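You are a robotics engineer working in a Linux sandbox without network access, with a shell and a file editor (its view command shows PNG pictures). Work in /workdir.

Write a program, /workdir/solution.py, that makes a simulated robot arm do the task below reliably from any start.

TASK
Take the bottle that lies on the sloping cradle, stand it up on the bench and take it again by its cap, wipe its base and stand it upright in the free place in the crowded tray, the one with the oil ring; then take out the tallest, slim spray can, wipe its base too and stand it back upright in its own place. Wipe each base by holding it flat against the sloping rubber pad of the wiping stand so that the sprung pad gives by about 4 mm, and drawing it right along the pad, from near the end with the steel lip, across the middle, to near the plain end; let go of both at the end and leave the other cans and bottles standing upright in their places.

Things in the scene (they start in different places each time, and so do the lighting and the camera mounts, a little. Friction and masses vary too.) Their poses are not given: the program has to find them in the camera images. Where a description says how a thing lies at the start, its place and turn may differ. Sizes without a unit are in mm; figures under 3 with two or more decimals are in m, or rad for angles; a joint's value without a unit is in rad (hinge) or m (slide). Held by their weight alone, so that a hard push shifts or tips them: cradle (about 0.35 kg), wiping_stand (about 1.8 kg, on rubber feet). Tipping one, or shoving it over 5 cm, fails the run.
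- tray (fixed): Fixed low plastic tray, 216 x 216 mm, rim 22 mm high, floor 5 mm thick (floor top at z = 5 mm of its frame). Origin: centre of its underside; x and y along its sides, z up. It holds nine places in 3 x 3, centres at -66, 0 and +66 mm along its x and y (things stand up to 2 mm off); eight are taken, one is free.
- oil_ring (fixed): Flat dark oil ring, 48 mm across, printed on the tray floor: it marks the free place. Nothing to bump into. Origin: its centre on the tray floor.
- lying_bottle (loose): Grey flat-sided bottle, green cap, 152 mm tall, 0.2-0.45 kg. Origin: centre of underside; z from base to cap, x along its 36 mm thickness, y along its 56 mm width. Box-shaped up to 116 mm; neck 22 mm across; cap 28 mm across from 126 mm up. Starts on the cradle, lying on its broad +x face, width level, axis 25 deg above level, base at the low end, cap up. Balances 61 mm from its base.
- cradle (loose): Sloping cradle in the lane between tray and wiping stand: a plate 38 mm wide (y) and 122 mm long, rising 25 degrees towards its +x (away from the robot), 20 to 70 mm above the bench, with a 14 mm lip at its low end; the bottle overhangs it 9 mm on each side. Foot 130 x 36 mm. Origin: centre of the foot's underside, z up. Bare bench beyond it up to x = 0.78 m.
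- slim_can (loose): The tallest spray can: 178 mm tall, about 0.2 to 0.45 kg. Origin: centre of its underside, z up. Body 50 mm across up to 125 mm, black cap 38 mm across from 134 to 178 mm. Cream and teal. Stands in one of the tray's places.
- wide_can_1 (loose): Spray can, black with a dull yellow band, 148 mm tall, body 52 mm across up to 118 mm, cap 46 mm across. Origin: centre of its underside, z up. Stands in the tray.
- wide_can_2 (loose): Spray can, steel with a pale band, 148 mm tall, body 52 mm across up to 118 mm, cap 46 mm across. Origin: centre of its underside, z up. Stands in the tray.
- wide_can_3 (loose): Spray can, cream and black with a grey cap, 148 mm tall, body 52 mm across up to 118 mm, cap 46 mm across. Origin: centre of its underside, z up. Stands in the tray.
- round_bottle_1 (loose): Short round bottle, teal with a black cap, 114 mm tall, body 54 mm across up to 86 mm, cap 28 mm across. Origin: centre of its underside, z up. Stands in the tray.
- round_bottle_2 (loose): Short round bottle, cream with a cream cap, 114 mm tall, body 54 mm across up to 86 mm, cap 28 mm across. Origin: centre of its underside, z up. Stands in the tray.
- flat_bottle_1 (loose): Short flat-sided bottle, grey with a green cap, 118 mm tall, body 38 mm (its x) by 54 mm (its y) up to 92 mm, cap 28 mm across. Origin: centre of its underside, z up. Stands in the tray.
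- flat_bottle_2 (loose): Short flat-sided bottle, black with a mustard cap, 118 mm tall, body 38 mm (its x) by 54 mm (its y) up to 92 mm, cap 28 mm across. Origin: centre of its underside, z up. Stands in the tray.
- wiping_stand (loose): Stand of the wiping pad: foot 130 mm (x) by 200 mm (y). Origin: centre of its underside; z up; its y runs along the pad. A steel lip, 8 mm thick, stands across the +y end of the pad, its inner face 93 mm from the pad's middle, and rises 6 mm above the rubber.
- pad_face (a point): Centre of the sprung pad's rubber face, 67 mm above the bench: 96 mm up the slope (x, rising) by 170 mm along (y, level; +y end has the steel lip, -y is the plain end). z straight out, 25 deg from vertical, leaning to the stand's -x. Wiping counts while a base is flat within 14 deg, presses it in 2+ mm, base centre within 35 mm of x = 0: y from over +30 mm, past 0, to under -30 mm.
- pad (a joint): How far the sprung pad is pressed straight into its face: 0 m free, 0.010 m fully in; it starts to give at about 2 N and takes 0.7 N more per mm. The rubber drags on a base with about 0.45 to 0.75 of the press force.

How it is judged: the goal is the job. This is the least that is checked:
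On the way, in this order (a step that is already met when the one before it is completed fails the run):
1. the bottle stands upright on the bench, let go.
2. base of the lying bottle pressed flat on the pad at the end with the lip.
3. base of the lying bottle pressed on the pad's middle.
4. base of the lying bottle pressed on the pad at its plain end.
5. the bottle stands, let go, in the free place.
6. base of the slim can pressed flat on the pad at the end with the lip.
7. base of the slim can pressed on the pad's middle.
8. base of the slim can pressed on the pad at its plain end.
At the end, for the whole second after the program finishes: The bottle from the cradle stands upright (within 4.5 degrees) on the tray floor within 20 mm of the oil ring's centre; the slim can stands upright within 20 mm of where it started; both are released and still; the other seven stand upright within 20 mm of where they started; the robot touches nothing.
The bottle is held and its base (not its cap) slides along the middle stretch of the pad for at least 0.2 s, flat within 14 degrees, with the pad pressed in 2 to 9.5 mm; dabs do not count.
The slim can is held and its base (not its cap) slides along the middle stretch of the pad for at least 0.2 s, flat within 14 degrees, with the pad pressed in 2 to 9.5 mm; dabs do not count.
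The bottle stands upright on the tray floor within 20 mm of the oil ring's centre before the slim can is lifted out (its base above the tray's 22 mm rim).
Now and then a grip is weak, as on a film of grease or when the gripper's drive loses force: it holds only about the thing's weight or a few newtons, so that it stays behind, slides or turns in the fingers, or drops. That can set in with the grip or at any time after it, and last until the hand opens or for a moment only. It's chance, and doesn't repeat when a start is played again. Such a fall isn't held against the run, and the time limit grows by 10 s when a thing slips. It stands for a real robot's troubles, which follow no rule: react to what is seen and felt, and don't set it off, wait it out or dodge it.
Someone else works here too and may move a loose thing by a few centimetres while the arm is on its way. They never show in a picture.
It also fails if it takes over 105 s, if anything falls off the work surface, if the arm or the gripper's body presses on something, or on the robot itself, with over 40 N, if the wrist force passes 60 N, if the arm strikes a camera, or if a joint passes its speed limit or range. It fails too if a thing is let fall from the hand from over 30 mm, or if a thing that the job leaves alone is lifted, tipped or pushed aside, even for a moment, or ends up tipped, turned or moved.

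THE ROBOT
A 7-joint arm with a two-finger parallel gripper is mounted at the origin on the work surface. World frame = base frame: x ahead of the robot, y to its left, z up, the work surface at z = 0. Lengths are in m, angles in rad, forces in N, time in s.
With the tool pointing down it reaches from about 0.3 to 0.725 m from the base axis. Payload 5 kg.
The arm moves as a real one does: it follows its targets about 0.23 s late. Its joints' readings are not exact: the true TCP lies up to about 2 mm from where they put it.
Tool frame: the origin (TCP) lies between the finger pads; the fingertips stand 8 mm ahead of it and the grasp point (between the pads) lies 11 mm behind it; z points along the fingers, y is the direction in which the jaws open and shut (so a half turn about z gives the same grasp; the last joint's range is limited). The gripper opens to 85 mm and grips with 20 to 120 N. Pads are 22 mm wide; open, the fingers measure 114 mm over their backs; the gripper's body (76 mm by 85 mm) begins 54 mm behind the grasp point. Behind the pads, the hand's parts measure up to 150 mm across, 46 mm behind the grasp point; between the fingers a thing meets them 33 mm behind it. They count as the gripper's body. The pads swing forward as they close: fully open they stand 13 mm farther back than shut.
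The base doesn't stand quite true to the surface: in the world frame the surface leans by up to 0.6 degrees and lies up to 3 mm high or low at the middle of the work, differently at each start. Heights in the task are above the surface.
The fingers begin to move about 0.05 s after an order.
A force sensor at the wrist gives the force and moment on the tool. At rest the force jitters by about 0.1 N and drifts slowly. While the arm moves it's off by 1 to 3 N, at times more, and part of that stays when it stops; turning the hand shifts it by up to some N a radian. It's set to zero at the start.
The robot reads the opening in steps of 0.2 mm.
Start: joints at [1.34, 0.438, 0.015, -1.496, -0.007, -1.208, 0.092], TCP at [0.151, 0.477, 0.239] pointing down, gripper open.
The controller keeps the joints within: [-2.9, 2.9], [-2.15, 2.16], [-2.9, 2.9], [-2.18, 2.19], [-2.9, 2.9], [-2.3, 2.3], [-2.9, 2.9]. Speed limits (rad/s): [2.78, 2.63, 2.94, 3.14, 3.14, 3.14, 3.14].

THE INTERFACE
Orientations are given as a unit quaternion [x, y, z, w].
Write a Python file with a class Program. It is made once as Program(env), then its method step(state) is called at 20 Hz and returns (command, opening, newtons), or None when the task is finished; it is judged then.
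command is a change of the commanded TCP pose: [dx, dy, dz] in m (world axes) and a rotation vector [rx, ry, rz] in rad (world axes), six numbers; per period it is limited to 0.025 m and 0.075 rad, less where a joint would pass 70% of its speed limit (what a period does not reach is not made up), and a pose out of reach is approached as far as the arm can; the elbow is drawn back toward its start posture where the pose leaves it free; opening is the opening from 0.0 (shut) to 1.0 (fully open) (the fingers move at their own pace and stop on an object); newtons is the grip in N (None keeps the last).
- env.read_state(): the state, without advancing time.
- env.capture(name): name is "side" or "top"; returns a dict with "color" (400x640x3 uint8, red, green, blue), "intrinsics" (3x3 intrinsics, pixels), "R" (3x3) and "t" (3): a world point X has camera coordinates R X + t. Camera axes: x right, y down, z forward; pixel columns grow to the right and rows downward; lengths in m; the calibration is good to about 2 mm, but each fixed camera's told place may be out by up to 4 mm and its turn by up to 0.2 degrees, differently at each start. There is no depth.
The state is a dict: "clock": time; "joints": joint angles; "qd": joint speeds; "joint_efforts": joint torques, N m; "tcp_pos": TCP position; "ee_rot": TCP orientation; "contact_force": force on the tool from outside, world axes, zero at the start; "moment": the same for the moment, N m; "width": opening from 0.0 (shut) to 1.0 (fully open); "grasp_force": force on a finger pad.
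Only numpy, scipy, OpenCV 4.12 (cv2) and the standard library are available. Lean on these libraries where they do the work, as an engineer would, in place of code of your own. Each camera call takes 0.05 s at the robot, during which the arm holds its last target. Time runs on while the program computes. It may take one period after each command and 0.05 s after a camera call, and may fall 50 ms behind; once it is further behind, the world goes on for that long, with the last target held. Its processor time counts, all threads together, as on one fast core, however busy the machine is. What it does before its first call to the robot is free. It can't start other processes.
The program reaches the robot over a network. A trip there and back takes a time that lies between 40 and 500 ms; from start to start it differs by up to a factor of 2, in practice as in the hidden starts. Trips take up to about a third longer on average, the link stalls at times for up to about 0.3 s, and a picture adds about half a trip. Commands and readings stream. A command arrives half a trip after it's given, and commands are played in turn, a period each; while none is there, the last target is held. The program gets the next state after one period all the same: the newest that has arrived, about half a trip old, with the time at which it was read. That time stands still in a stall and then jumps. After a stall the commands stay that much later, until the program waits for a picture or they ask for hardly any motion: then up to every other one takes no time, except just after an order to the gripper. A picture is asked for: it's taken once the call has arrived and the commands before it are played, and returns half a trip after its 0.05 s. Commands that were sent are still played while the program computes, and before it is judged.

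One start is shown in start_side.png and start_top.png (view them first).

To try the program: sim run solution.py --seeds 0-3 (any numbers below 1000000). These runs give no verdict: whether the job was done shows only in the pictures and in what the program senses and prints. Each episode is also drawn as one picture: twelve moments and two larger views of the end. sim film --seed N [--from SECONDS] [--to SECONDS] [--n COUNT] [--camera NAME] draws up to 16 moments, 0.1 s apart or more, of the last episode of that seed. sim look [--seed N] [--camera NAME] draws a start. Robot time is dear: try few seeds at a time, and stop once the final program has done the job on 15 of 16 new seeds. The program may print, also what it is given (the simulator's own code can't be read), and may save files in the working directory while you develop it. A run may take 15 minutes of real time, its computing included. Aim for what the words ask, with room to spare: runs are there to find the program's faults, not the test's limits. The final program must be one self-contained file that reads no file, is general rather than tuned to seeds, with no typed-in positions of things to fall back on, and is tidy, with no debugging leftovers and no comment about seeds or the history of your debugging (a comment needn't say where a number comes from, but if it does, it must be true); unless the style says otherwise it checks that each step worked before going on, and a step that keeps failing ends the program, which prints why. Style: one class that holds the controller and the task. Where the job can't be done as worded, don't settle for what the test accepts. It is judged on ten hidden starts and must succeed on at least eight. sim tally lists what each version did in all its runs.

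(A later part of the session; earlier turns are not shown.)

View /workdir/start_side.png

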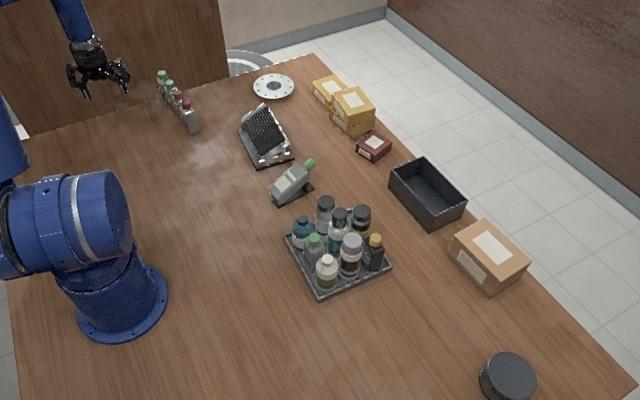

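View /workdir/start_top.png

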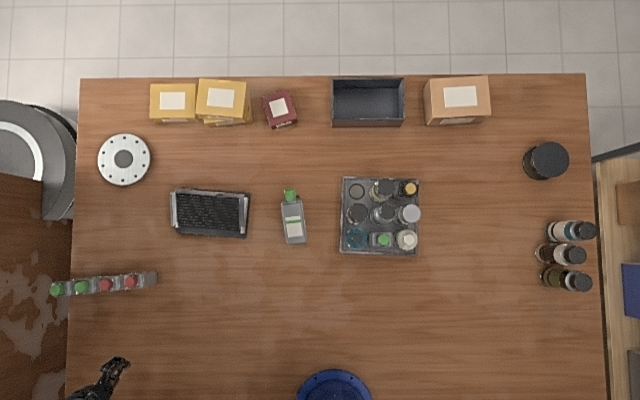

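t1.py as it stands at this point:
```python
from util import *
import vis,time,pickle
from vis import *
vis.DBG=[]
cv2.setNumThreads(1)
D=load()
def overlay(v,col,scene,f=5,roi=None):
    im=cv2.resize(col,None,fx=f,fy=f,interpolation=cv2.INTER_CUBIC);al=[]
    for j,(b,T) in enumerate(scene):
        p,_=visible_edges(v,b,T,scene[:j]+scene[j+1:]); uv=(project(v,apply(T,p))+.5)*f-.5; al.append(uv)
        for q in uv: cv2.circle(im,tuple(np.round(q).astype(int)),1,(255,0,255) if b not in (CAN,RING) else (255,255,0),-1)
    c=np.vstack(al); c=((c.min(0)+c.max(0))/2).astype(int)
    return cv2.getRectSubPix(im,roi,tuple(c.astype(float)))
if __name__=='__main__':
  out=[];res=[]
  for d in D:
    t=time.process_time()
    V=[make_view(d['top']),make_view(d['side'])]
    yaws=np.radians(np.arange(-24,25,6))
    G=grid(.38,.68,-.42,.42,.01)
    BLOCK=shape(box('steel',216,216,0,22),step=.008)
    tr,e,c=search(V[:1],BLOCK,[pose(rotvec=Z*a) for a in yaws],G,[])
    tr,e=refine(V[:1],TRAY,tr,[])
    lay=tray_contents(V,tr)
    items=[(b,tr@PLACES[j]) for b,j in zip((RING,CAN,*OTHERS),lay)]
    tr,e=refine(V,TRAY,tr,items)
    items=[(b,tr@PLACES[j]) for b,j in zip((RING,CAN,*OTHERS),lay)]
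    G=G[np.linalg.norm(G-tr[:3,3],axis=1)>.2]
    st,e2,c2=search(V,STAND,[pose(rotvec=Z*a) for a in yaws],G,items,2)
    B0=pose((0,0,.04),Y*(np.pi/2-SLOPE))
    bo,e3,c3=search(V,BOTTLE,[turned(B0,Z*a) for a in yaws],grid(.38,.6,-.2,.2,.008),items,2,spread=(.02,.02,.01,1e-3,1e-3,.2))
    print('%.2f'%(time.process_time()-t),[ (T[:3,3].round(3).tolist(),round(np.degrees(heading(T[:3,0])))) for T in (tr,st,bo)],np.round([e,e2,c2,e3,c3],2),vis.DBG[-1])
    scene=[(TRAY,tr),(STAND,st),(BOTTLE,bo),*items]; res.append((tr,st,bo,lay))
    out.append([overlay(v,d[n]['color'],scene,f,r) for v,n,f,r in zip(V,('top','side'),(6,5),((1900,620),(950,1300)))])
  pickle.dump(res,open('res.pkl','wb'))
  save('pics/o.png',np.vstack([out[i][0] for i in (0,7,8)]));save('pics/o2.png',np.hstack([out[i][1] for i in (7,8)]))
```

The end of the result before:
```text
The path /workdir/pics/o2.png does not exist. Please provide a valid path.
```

```bash
cd /workdir; sed -i 's/b not in (CAN,RING)/b is not CAN and b is not RING/' t1.py
sed -i 's/bo,e3,c3=search(V,BOTTLE,\[turned(B0,Z\*a) for a in yaws\],grid(.38,.6,-.2,.2,.008)/G=grid(.38,.6,-.2,.2,.008);G=G[abs(G[:,1]-tr[1,3])>.12];bo,e3,c3=search(V,BOTTLE,[turned(B0,Z*a) for a in yaws],G/' t1.py
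OPENBLAS_NUM_THREADS=1 python3 -m cProfile -s tottime t1.py | head -36
```

View /workdir/pics/o.png

View /workdir/pics/o2.png

```text
3.12 [([0.537, -0.181, -0.0], 7), ([0.55, 0.299, -0.001], -2), ([0.483, 0.065, 0.026], -13)] [0.42 0.52 0.74 0.36 0.49] [238, 182, 192, 182, 349, 499, 349, 340, 340]
1.70 [([0.546, 0.184, -0.0], -9), ([0.555, -0.274, -0.002], 6), ([0.475, -0.043, 0.036], -15)] [0.42 0.53 0.79 0.33 0.6 ] [207, 321, 267, 207, 381, 682, 381, 409, 347]
1.89 [([0.535, -0.206, -0.0], -4), ([0.579, 0.274, 0.001], -13), ([0.497, 0.036, 0.04], -5)] [0.46 0.53 0.81 0.33 0.64] [54, 206, 158, 54, 472, 604, 428, 386, 639]
1.85 [([0.538, 0.233, 0.001], -8), ([0.554, -0.229, 0.0], -13), ([0.489, -0.01, 0.038], 19)] [0.46 0.57 0.79 0.36 0.61] [298, 312, 230, 230, 439, 478, 298, 382, 383]
1.55 [([0.516, 0.19, -0.0], -8), ([0.495, -0.283, -0.002], -9), ([0.432, -0.032, 0.035], -9)] [0.4  0.47 0.76 0.34 0.53] [237, 223, 121, 121, 307, 559, 307, 292, 237]
1.75 [([0.594, -0.309, 0.0], 2), ([0.593, 0.156, -0.001], -10), ([0.52, -0.063, 0.036], 3)] [0.39 0.53 0.83 0.37 0.69] [347, 582, 330, 330, 879, 786, 828, 456, 617]
1.76 [([0.544, 0.164, 0.001], -3), ([0.566, -0.299, 0.001], -5), ([0.467, -0.044, 0.046], -14)] [0.42 0.54 0.48 0.37 0.44] [441, 170, 68, 68, 401, 426, 401, 404, 443]
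1.28 [([0.55, -0.312, 0.0], -5), ([0.565, 0.159, 0.001], 9), ([0.477, -0.088, 0.041], -7)] [0.38 0.49 0.84 0.3  0.68] [267, 416, 375, 267, 557, 879, 557, 614, 560]
1.59 [([0.555, 0.198, -0.0], 5), ([0.586, -0.284, -0.001], -4), ([0.484, -0.045, 0.036], 4)] [0.37 0.55 0.77 0.3  0.6 ] [300, 144, 264, 144, 422, 529, 422, 400, 300]
1.10 [([0.554, -0.193, -0.0], 5), ([0.563, 0.264, -0.0], 12), ([0.469, 0.057, 0.037], -12)] [0.42 0.38 0.71 0.33 0.51] [248, 262, 169, 169, 624, 577, 688, 399, 361]
1.37 [([0.525, 0.313, 0.0], -6), ([0.498, -0.157, -0.0], 9), ([0.425, 0.081, 0.05], 12)] [0.32 0.34 0.44 0.29 0.48] [181, 139, 242, 139, 287, 399, 287, 205, 181]
1.44 [([0.485, 0.143, 0.0], -8), ([0.486, -0.315, -0.0], -10), ([0.432, -0.117, 0.032], 14)] [0.41 0.43 0.68 0.31 0.58] [43, 123, 43, 99, 215, 323, 215, 170, 170]
         2813020 function calls (2796745 primitive calls) in 35.179 seconds

   Ordered by: internal time

   ncalls  tottime  percall  cumtime  percall filename:lineno(function)
       24    7.684    0.320    7.684    0.320 {resize}
      384    3.730    0.010    7.010    0.018 vis.py:270(colour_scores)
      720    2.447    0.003    6.207    0.009 vis.py:177(hidden)
    55949    1.955    0.000    1.955    0.000 {method 'reduce' of 'numpy.ufunc' objects}
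       84    1.598    0.019    8.446    0.101 vis.py:220(fit_edges)
      672    1.441    0.002    3.558    0.005 vis.py:163(colour_match)
     1152    1.303    0.001    1.303    0.001 vis.py:171(<genexpr>)
     4998    1.122    0.000    1.329    0.000 _shape_base_impl.py:61(take_along_axis)
   107082    0.787    0.000    0.787    0.000 {method 'astype' of 'numpy.ndarray' objects}
      432    0.759    0.002    2.118    0.005 vis.py:207(edge_profiles)
    33435    0.702    0.000    0.702    0.000 vis.py:37(apply)
    12953    0.687    0.000    0.732    0.000 _methods.py:98(_clip)
        2    0.586    0.293    0.586    0.293 {imwrite}
   114474    0.553    0.000    0.553    0.000 {fillConvexPoly}
       24    0.458    0.019   12.671    0.528 t1.py:7(overlay)
      888    0.437    0.000    0.437    0.000 {remap}
     1839    0.419    0.000    0.419    0.000 {built-in method numpy.array}
     7192    0.415    0.000    1.276    0.000 numeric.py:1556(cross)
    18629    0.374    0.000    1.059    0.000 _linalg.py:2623(norm)
```

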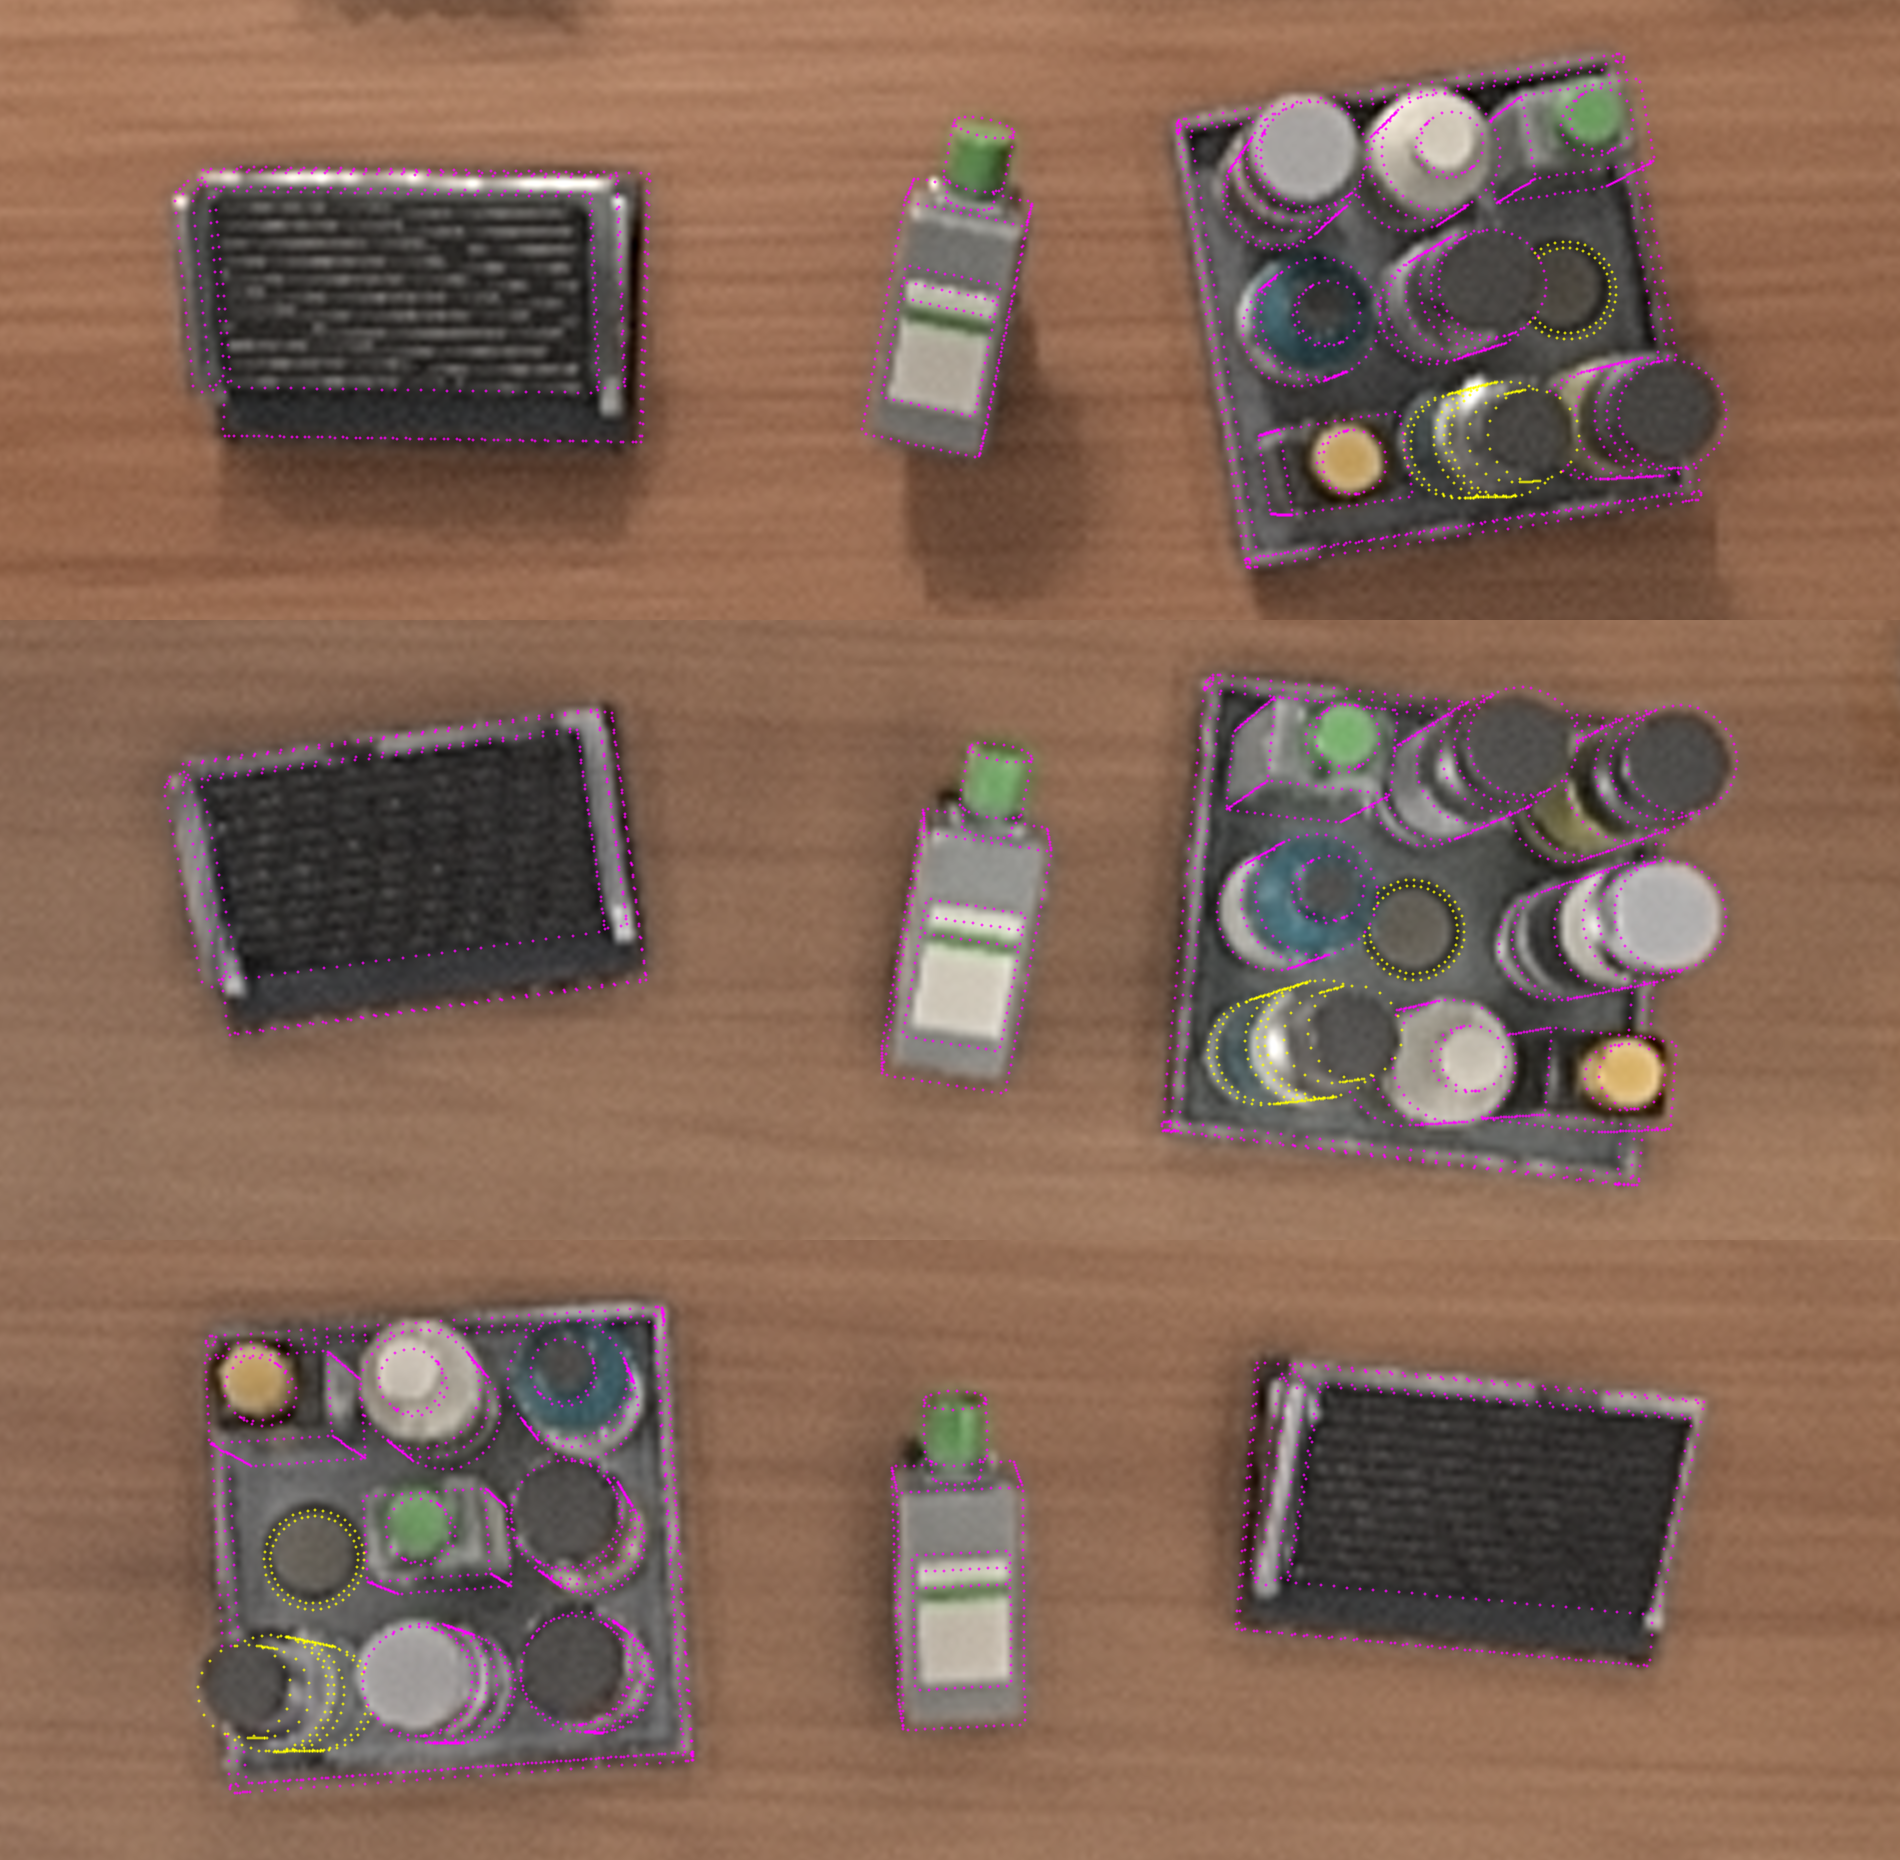

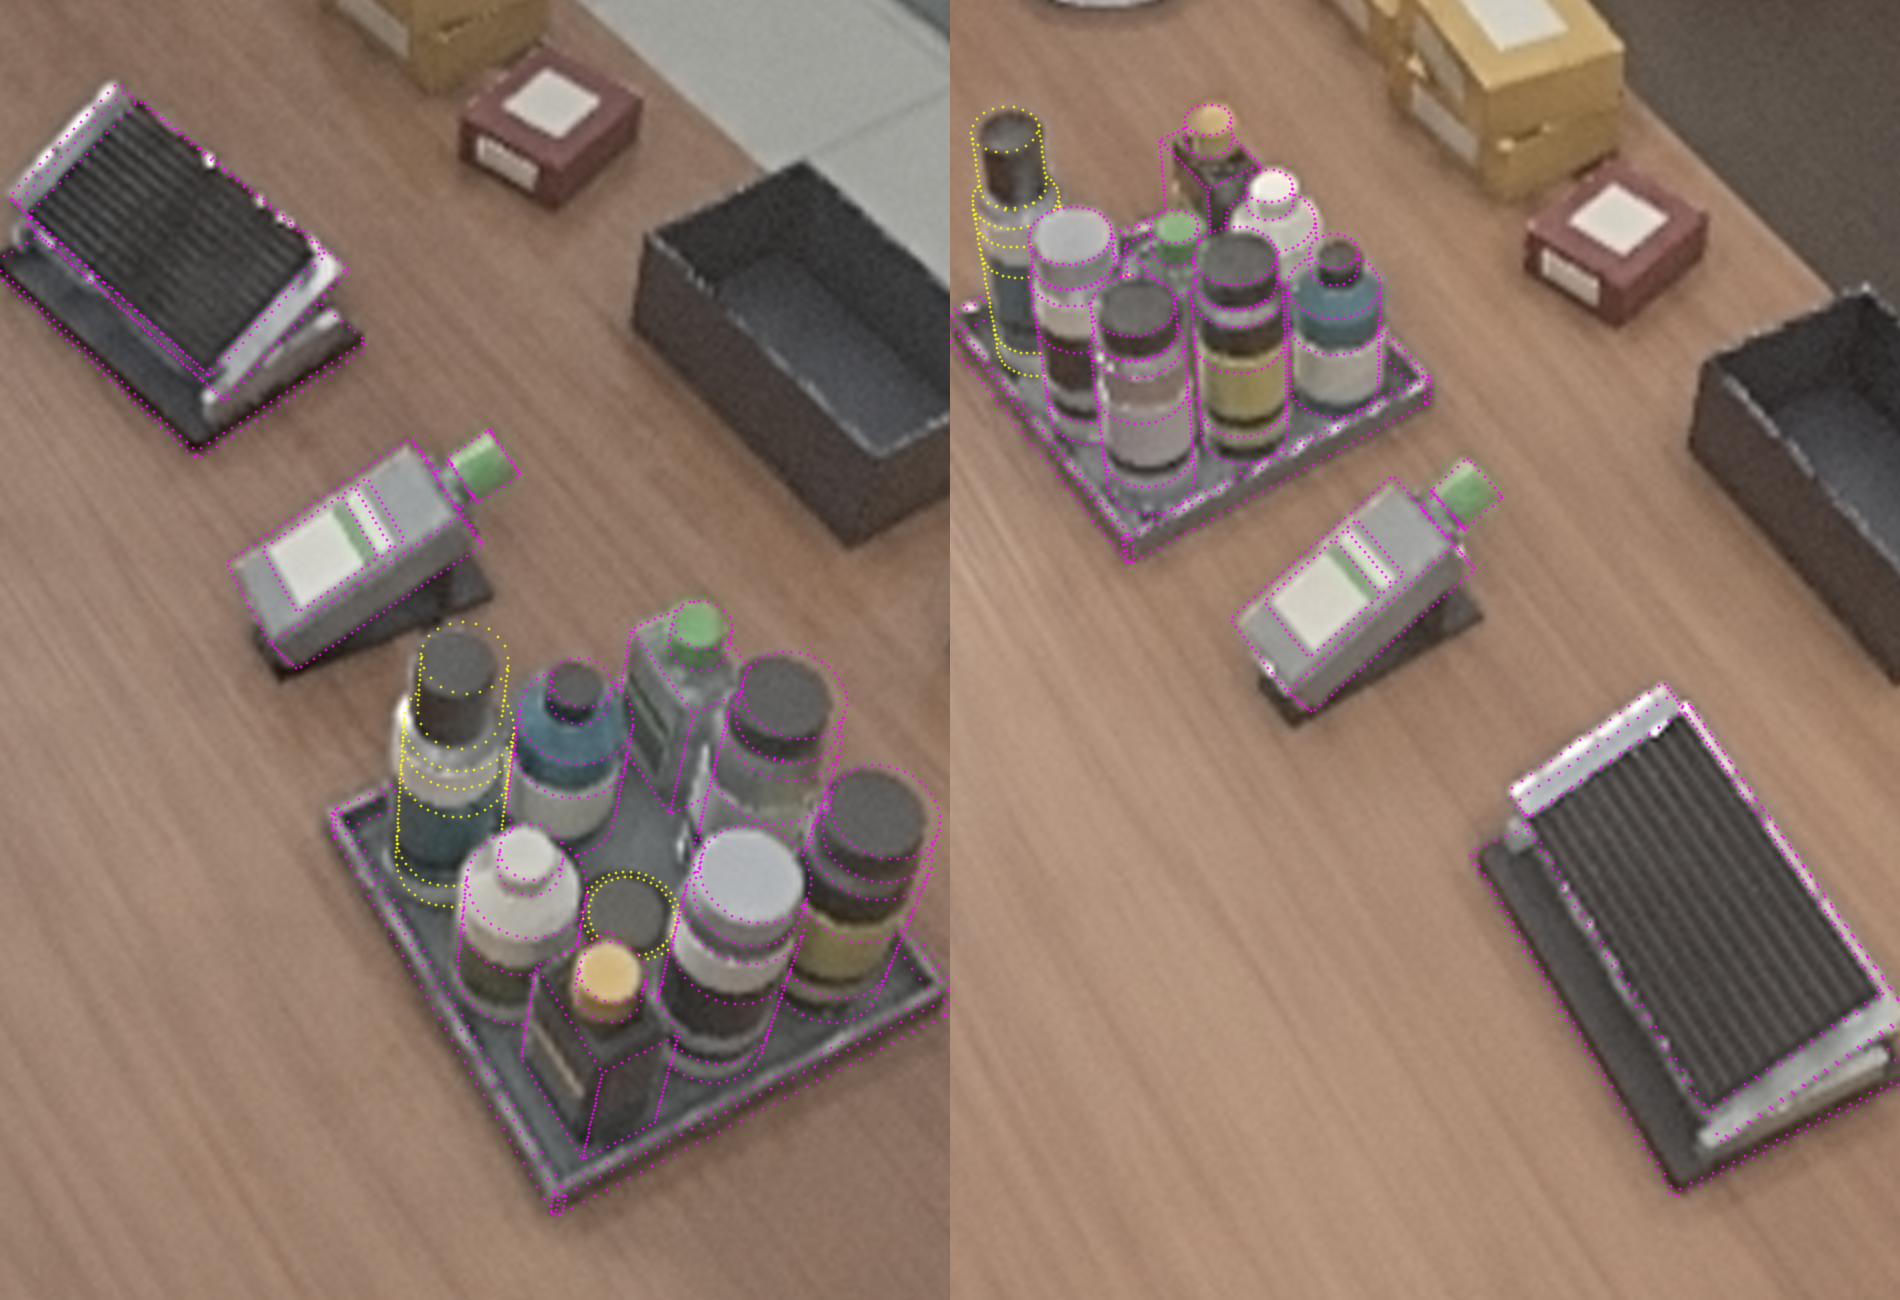

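```bash
cd /workdir; cat >> vis.py <<'E'


def adjust(views, bodies, poses):
    """Fit the cameras' errors, the bench plane and the things on it together, anchored on the robot's foot.

    Returns the corrections of the views, the bench's pose and the poses of the things.
    The last bodies are the tray's contents, which move with the tray (the first body).
    """
    middle = pose((0.5, 0, 0))

    def place(x):
        corrections = [pose(x[k:k + 3], x[k + 3:k + 6]) for k in (0, 6)]
        bench = middle @ pose(x[12] * Z, (x[13], x[14], 0)) @ inv(middle)
        moves = [bench @ shifted(turned(T, m[2] * Z), (m[0], m[1], 0)) @ inv(T)
                 for T, m in zip(poses, x[15:24].reshape(3, 3))]
        moves += moves[:1] * (len(poses) - 3)
        return [M @ T for M, T in zip(moves, poses)] + [np.eye(4)], corrections, bench

    spread = 0.3 * np.array(([0.002] * 3 + [0.002] * 3) * 2 + [0.002, 0.005, 0.005] + [0.02, 0.02, 0.1] * 3)
    x, s = fit_edges(views, [*bodies, FLANGE], lambda x: place(x)[:2], spread, widths=(2.0, 0.9))
    poses, corrections, bench = place(x)
    return corrections, bench, poses[:-1],x,s
E
cat > t2.py <<'E'
from t1 import *
np.set_printoptions(precision=1,suppress=True,linewidth=200)
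res=pickle.load(open('res.pkl','rb'))
VV=[[make_view(d['top']),make_view(d['side'])] for d in D]
for dia in (210,215,220,225,230):
  for h in (5,10):
    F=shape(drum('steel',dia,0,h),drum('steel',170,h,200)); F.edges=F.edges[F.edges[:,0,2]<h*1e-3+1e-4]; F.edges=F.edges[np.linalg.norm(F.edges[:,0,:2],axis=1)>.1]
    r=np.array([[[*(lambda T,s:(*T[:2,3]*1e3,s*100))(*refine([v],F,np.eye(4),[],spread=(.01,.01,1e-5,1e-5,1e-5,1e-5)))] for v in V] for V in VV]).reshape(len(D),-1)
    print(dia,h,r.mean(0),r.std(0))
# tray offset between cameras
for V,(tr,st,bo,lay) in zip(VV,res):
    bodies=[TRAY,RING,CAN,*OTHERS];P=[np.eye(4)]+[PLACES[j] for j in lay];o=[]
    for v in V:
        x,s=fit_edges([v],bodies,lambda x:([shifted(turned(tr,x[2]*Z),(x[0],x[1],0))@p for p in P],[np.eye(4)]),(.01,.01,.05));o.append(x*[1e3,1e3,57])
    print(o[1]-o[0],[(lambda a,b:(b[:2,3]-a[:2,3])*1e3)(*[refine([v],B,T,[])[0] for v in V]) for B,T in ((STAND,st),(BOTTLE,bo))])
# unwrap
def tex(d,n,v,P): return sample(d[n]['color'].astype('f4'),project(v,P))
acc={}
for d,V,(tr,st,bo,lay) in zip(D,VV,res):
  for n,v in zip(('top','side'),V):
    T=refine([v],BOTTLE,bo,[])[0]
    g=np.mgrid[160:-10:-.5,-40:40:.5]; acc.setdefault('b'+n,[]).append(tex(d,n,v,apply(T,MM*np.dstack([-18+0*g[0],-g[1],g[0]]))))
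    T=refine([v],STAND,st,[])[0]@PAD
    g=np.mgrid[85:-85:-.5,120:-120:-.5]; acc.setdefault('p'+n,[]).append(tex(d,n,v,apply(T,MM*np.dstack([g[0],g[1],0*g[0]]))))
  v=V[1]
  its=[(b,tr@PLACES[j]) for b,j in zip((CAN,*OTHERS),lay[1:])]
  for k,(b,T) in enumerate(its):
    T=refine([v],b,T,its[:k]+its[k+1:],spread=(.003,.003,1e-4,1e-4,1e-4,1e-4))[0]
    u=v.eye-T[:3,3];u[2]=0;u/=np.linalg.norm(u); z=np.arange(200,-10,-.5)*MM
    P=T[:3,3]+u*[.025,.026,.026,.026,.027,.027,.02,.02][k]+z[:,None]*Z
    t=tex(d,'side',v,P[:,None]); t[hidden(v.eye,P,its[:k]+its[k+1:])]=np.nan
    acc.setdefault('c%d'%k,[]).append(t)
m=lambda k:np.nan_to_num(np.nanmean(acc[k],0)).astype('u1')
a=np.hstack([m('btop'),m('bside'),m('ptop')]).copy()
a[::20,:3]=255; a[::20,160:163]=255
b=np.hstack([np.repeat(m('c%d'%k),40,1) for k in range(8)]+[np.pad(m('pside'),((0,80),(0,0),(0,0)))]).copy();b[::20,:320:8]=255
save('pics/o.png',cv2.resize(np.vstack([a,b]),None,fx=2,fy=2))
for k in range(6):
  c=m('c%d'%k)[:,0].astype(float); g=np.linalg.norm(c[2:]-c[:-2],axis=1); print(k,[(200-.5*(i+1),int(g[i])) for i in range(3,len(g)-3) if g[i]==g[i-3:i+4].max() and g[i]>6])
for n in('btop','bside'):
  c=m(n)[:,70:90].mean(1); g=np.linalg.norm(c[2:]-c[:-2],axis=1); print(n,[(160-.5*(i+1),int(g[i])) for i in range(3,len(g)-3) if g[i]==g[i-3:i+4].max() and g[i]>5])
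  c=m(n)[220:250].mean(0); g=np.linalg.norm(c[2:]-c[:-2],axis=1); print(n,[(-40+.5*(i+1),int(g[i])) for i in range(3,len(g)-3) if g[i]==g[i-3:i+4].max() and g[i]>5])
E
export OPENBLAS_NUM_THREADS=1; python3 t2.py 2>&1 | grep -v Warn
```

View /workdir/pics/o.png

```text
210 5 [ 4.5  1.  83.1  0.  -2.7 71. ] [3.  2.4 2.  2.9 2.7 3.2]
210 10 [ 5.1  1.  82.7  0.3 -3.7 71.6] [3.  2.4 2.1 2.9 2.7 3.8]
215 5 [ 1.5  0.9 83.7 -0.4  0.4 75.6] [3.  2.4 1.8 3.  2.7 3. ]
215 10 [ 2.1  1.  83.3 -0.1 -0.8 75.6] [3.  2.4 1.9 2.9 2.8 3.4]
220 5 [-1.6  0.9 83.6 -0.8  3.3 76.4] [3.  2.4 1.9 3.  2.8 2.6]
220 10 [-1.   1.  83.2 -0.3  2.1 74.8] [3.  2.4 2.  2.9 2.8 3.4]
225 5 [-4.7  0.9 82.8 -1.   6.3 71.1] [3.  2.4 2.1 3.  2.8 3.4]
225 10 [-4.1  0.9 82.3 -0.5  5.2 67.8] [3.  2.4 2.3 2.9 2.8 4. ]
230 5 [-7.9  0.9 81.2 -0.8  9.9 61.3] [3.  2.5 2.7 2.9 2.7 3.2]
230 10 [-7.3  0.9 80.6 -0.4  8.8 58.3] [3.  2.4 2.9 2.8 2.8 3.5]
[ 5.1 -7.2  0.2] [array([ 1.4, -6.1]), array([3.4, 0.1])]
[-3.7  0.7 -0.8] [array([-5.9, -2.7]), array([-4.1,  2.5])]
[ 1.  -0.  -0.2] [array([-1.5,  6.4]), array([-3.1,  0.7])]
[ 4.3  4.2 -0. ] [array([0.5, 0.8]), array([-3.6, -0.5])]
[-2.9 -3.4 -0.3] [array([-2.8, -5.4]), array([-0.2,  1.1])]
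[-2.2  0.3  0.1] [array([-3.2, -1.4]), array([-3.8,  0.7])]
[ 6.   5.1 -0.2] [array([1.7, 2.1]), array([3.1, 1.9])]
[-2.2  3.2  0.3] [array([-2.4,  3.7]), array([-4.2,  2.7])]
[-0.3 -1.7  0. ] [array([-2.7, -1.7]), array([-4.8, -0.4])]
[-6.3  2.   0. ] [array([-14.7,  -1.1]), array([-9. ,  2.4])]
[-3.5  9.  -0.6] [array([-6.7,  2.3]), array([-7.5, -0.2])]
[ 4.7 -0.3  0.4] [array([ 3.9, -1.9]), array([-0. ,  0.4])]
0 [(180.0, 13), (140.5, 17), (91.0, 15), (75.5, 18), (72.0, 9), (71.5, 9), (16.0, 7), (15.5, 7)]
1 [(187.0, 6), (185.0, 6), (153.0, 8), (137.5, 6), (128.5, 28), (119.0, 6), (118.5, 6), (117.0, 6), (107.0, 9), (106.5, 9), (104.5, 9), (104.0, 9), (82.5, 8), (81.5, 8), (79.0, 9), (76.5, 9), (76.0, 9), (33.5, 6), (30.0, 11), (27.5, 8), (27.0, 8), (17.5, 13), (8.5, 23), (3.0, 8), (0.0, 7), (-2.0, 8), (-2.5, 8)]
2 [(151.5, 8), (151.0, 8), (131.0, 8), (82.5, 7), (82.0, 7), (71.5, 12), (26.5, 11), (24.5, 11), (20.5, 7), (18.5, 8), (16.5, 8), (16.0, 8), (13.5, 6), (4.0, 6), (2.5, 6)]
3 [(190.0, 7), (148.5, 13), (146.5, 13), (114.0, 6), (88.0, 11), (85.0, 7), (80.0, 16), (39.5, 6), (36.5, 6), (36.0, 6), (27.0, 8), (25.0, 8), (14.5, 6), (10.0, 7)]
4 [(164.5, 6), (135.5, 6), (132.5, 8), (130.5, 14), (130.0, 14), (116.5, 9), (114.5, 9), (73.5, 32), (73.0, 32), (65.0, 23), (60.0, 15), (57.0, 16), (14.5, 13), (13.0, 13), (9.5, 11), (-5.0, 12), (-5.5, 12)]
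5 [(166.5, 6), (152.0, 15), (128.0, 16), (125.0, 12), (123.0, 11), (114.0, 7), (113.5, 7), (84.0, 6), (83.5, 6), (81.5, 7), (81.0, 7), (80.0, 7), (65.0, 7), (64.5, 7), (56.5, 13), (56.0, 13), (55.5, 13), (14.5, 6), (12.0, 6)]
btop [(153.5, 7), (122.0, 6), (118.5, 10), (113.0, 13), (80.0, 27), (68.5, 25), (61.0, 29), (20.5, 20), (2.0, 8)]
btop [(-28.5, 16), (-19.5, 32), (21.0, 27)]
bside [(123.0, 7), (119.5, 5), (117.0, 6), (113.0, 6), (85.0, 7), (80.0, 15), (70.5, 16), (61.5, 17), (22.5, 13), (3.0, 6)]
bside [(-19.5, 16), (21.5, 21), (32.0, 7)]
```

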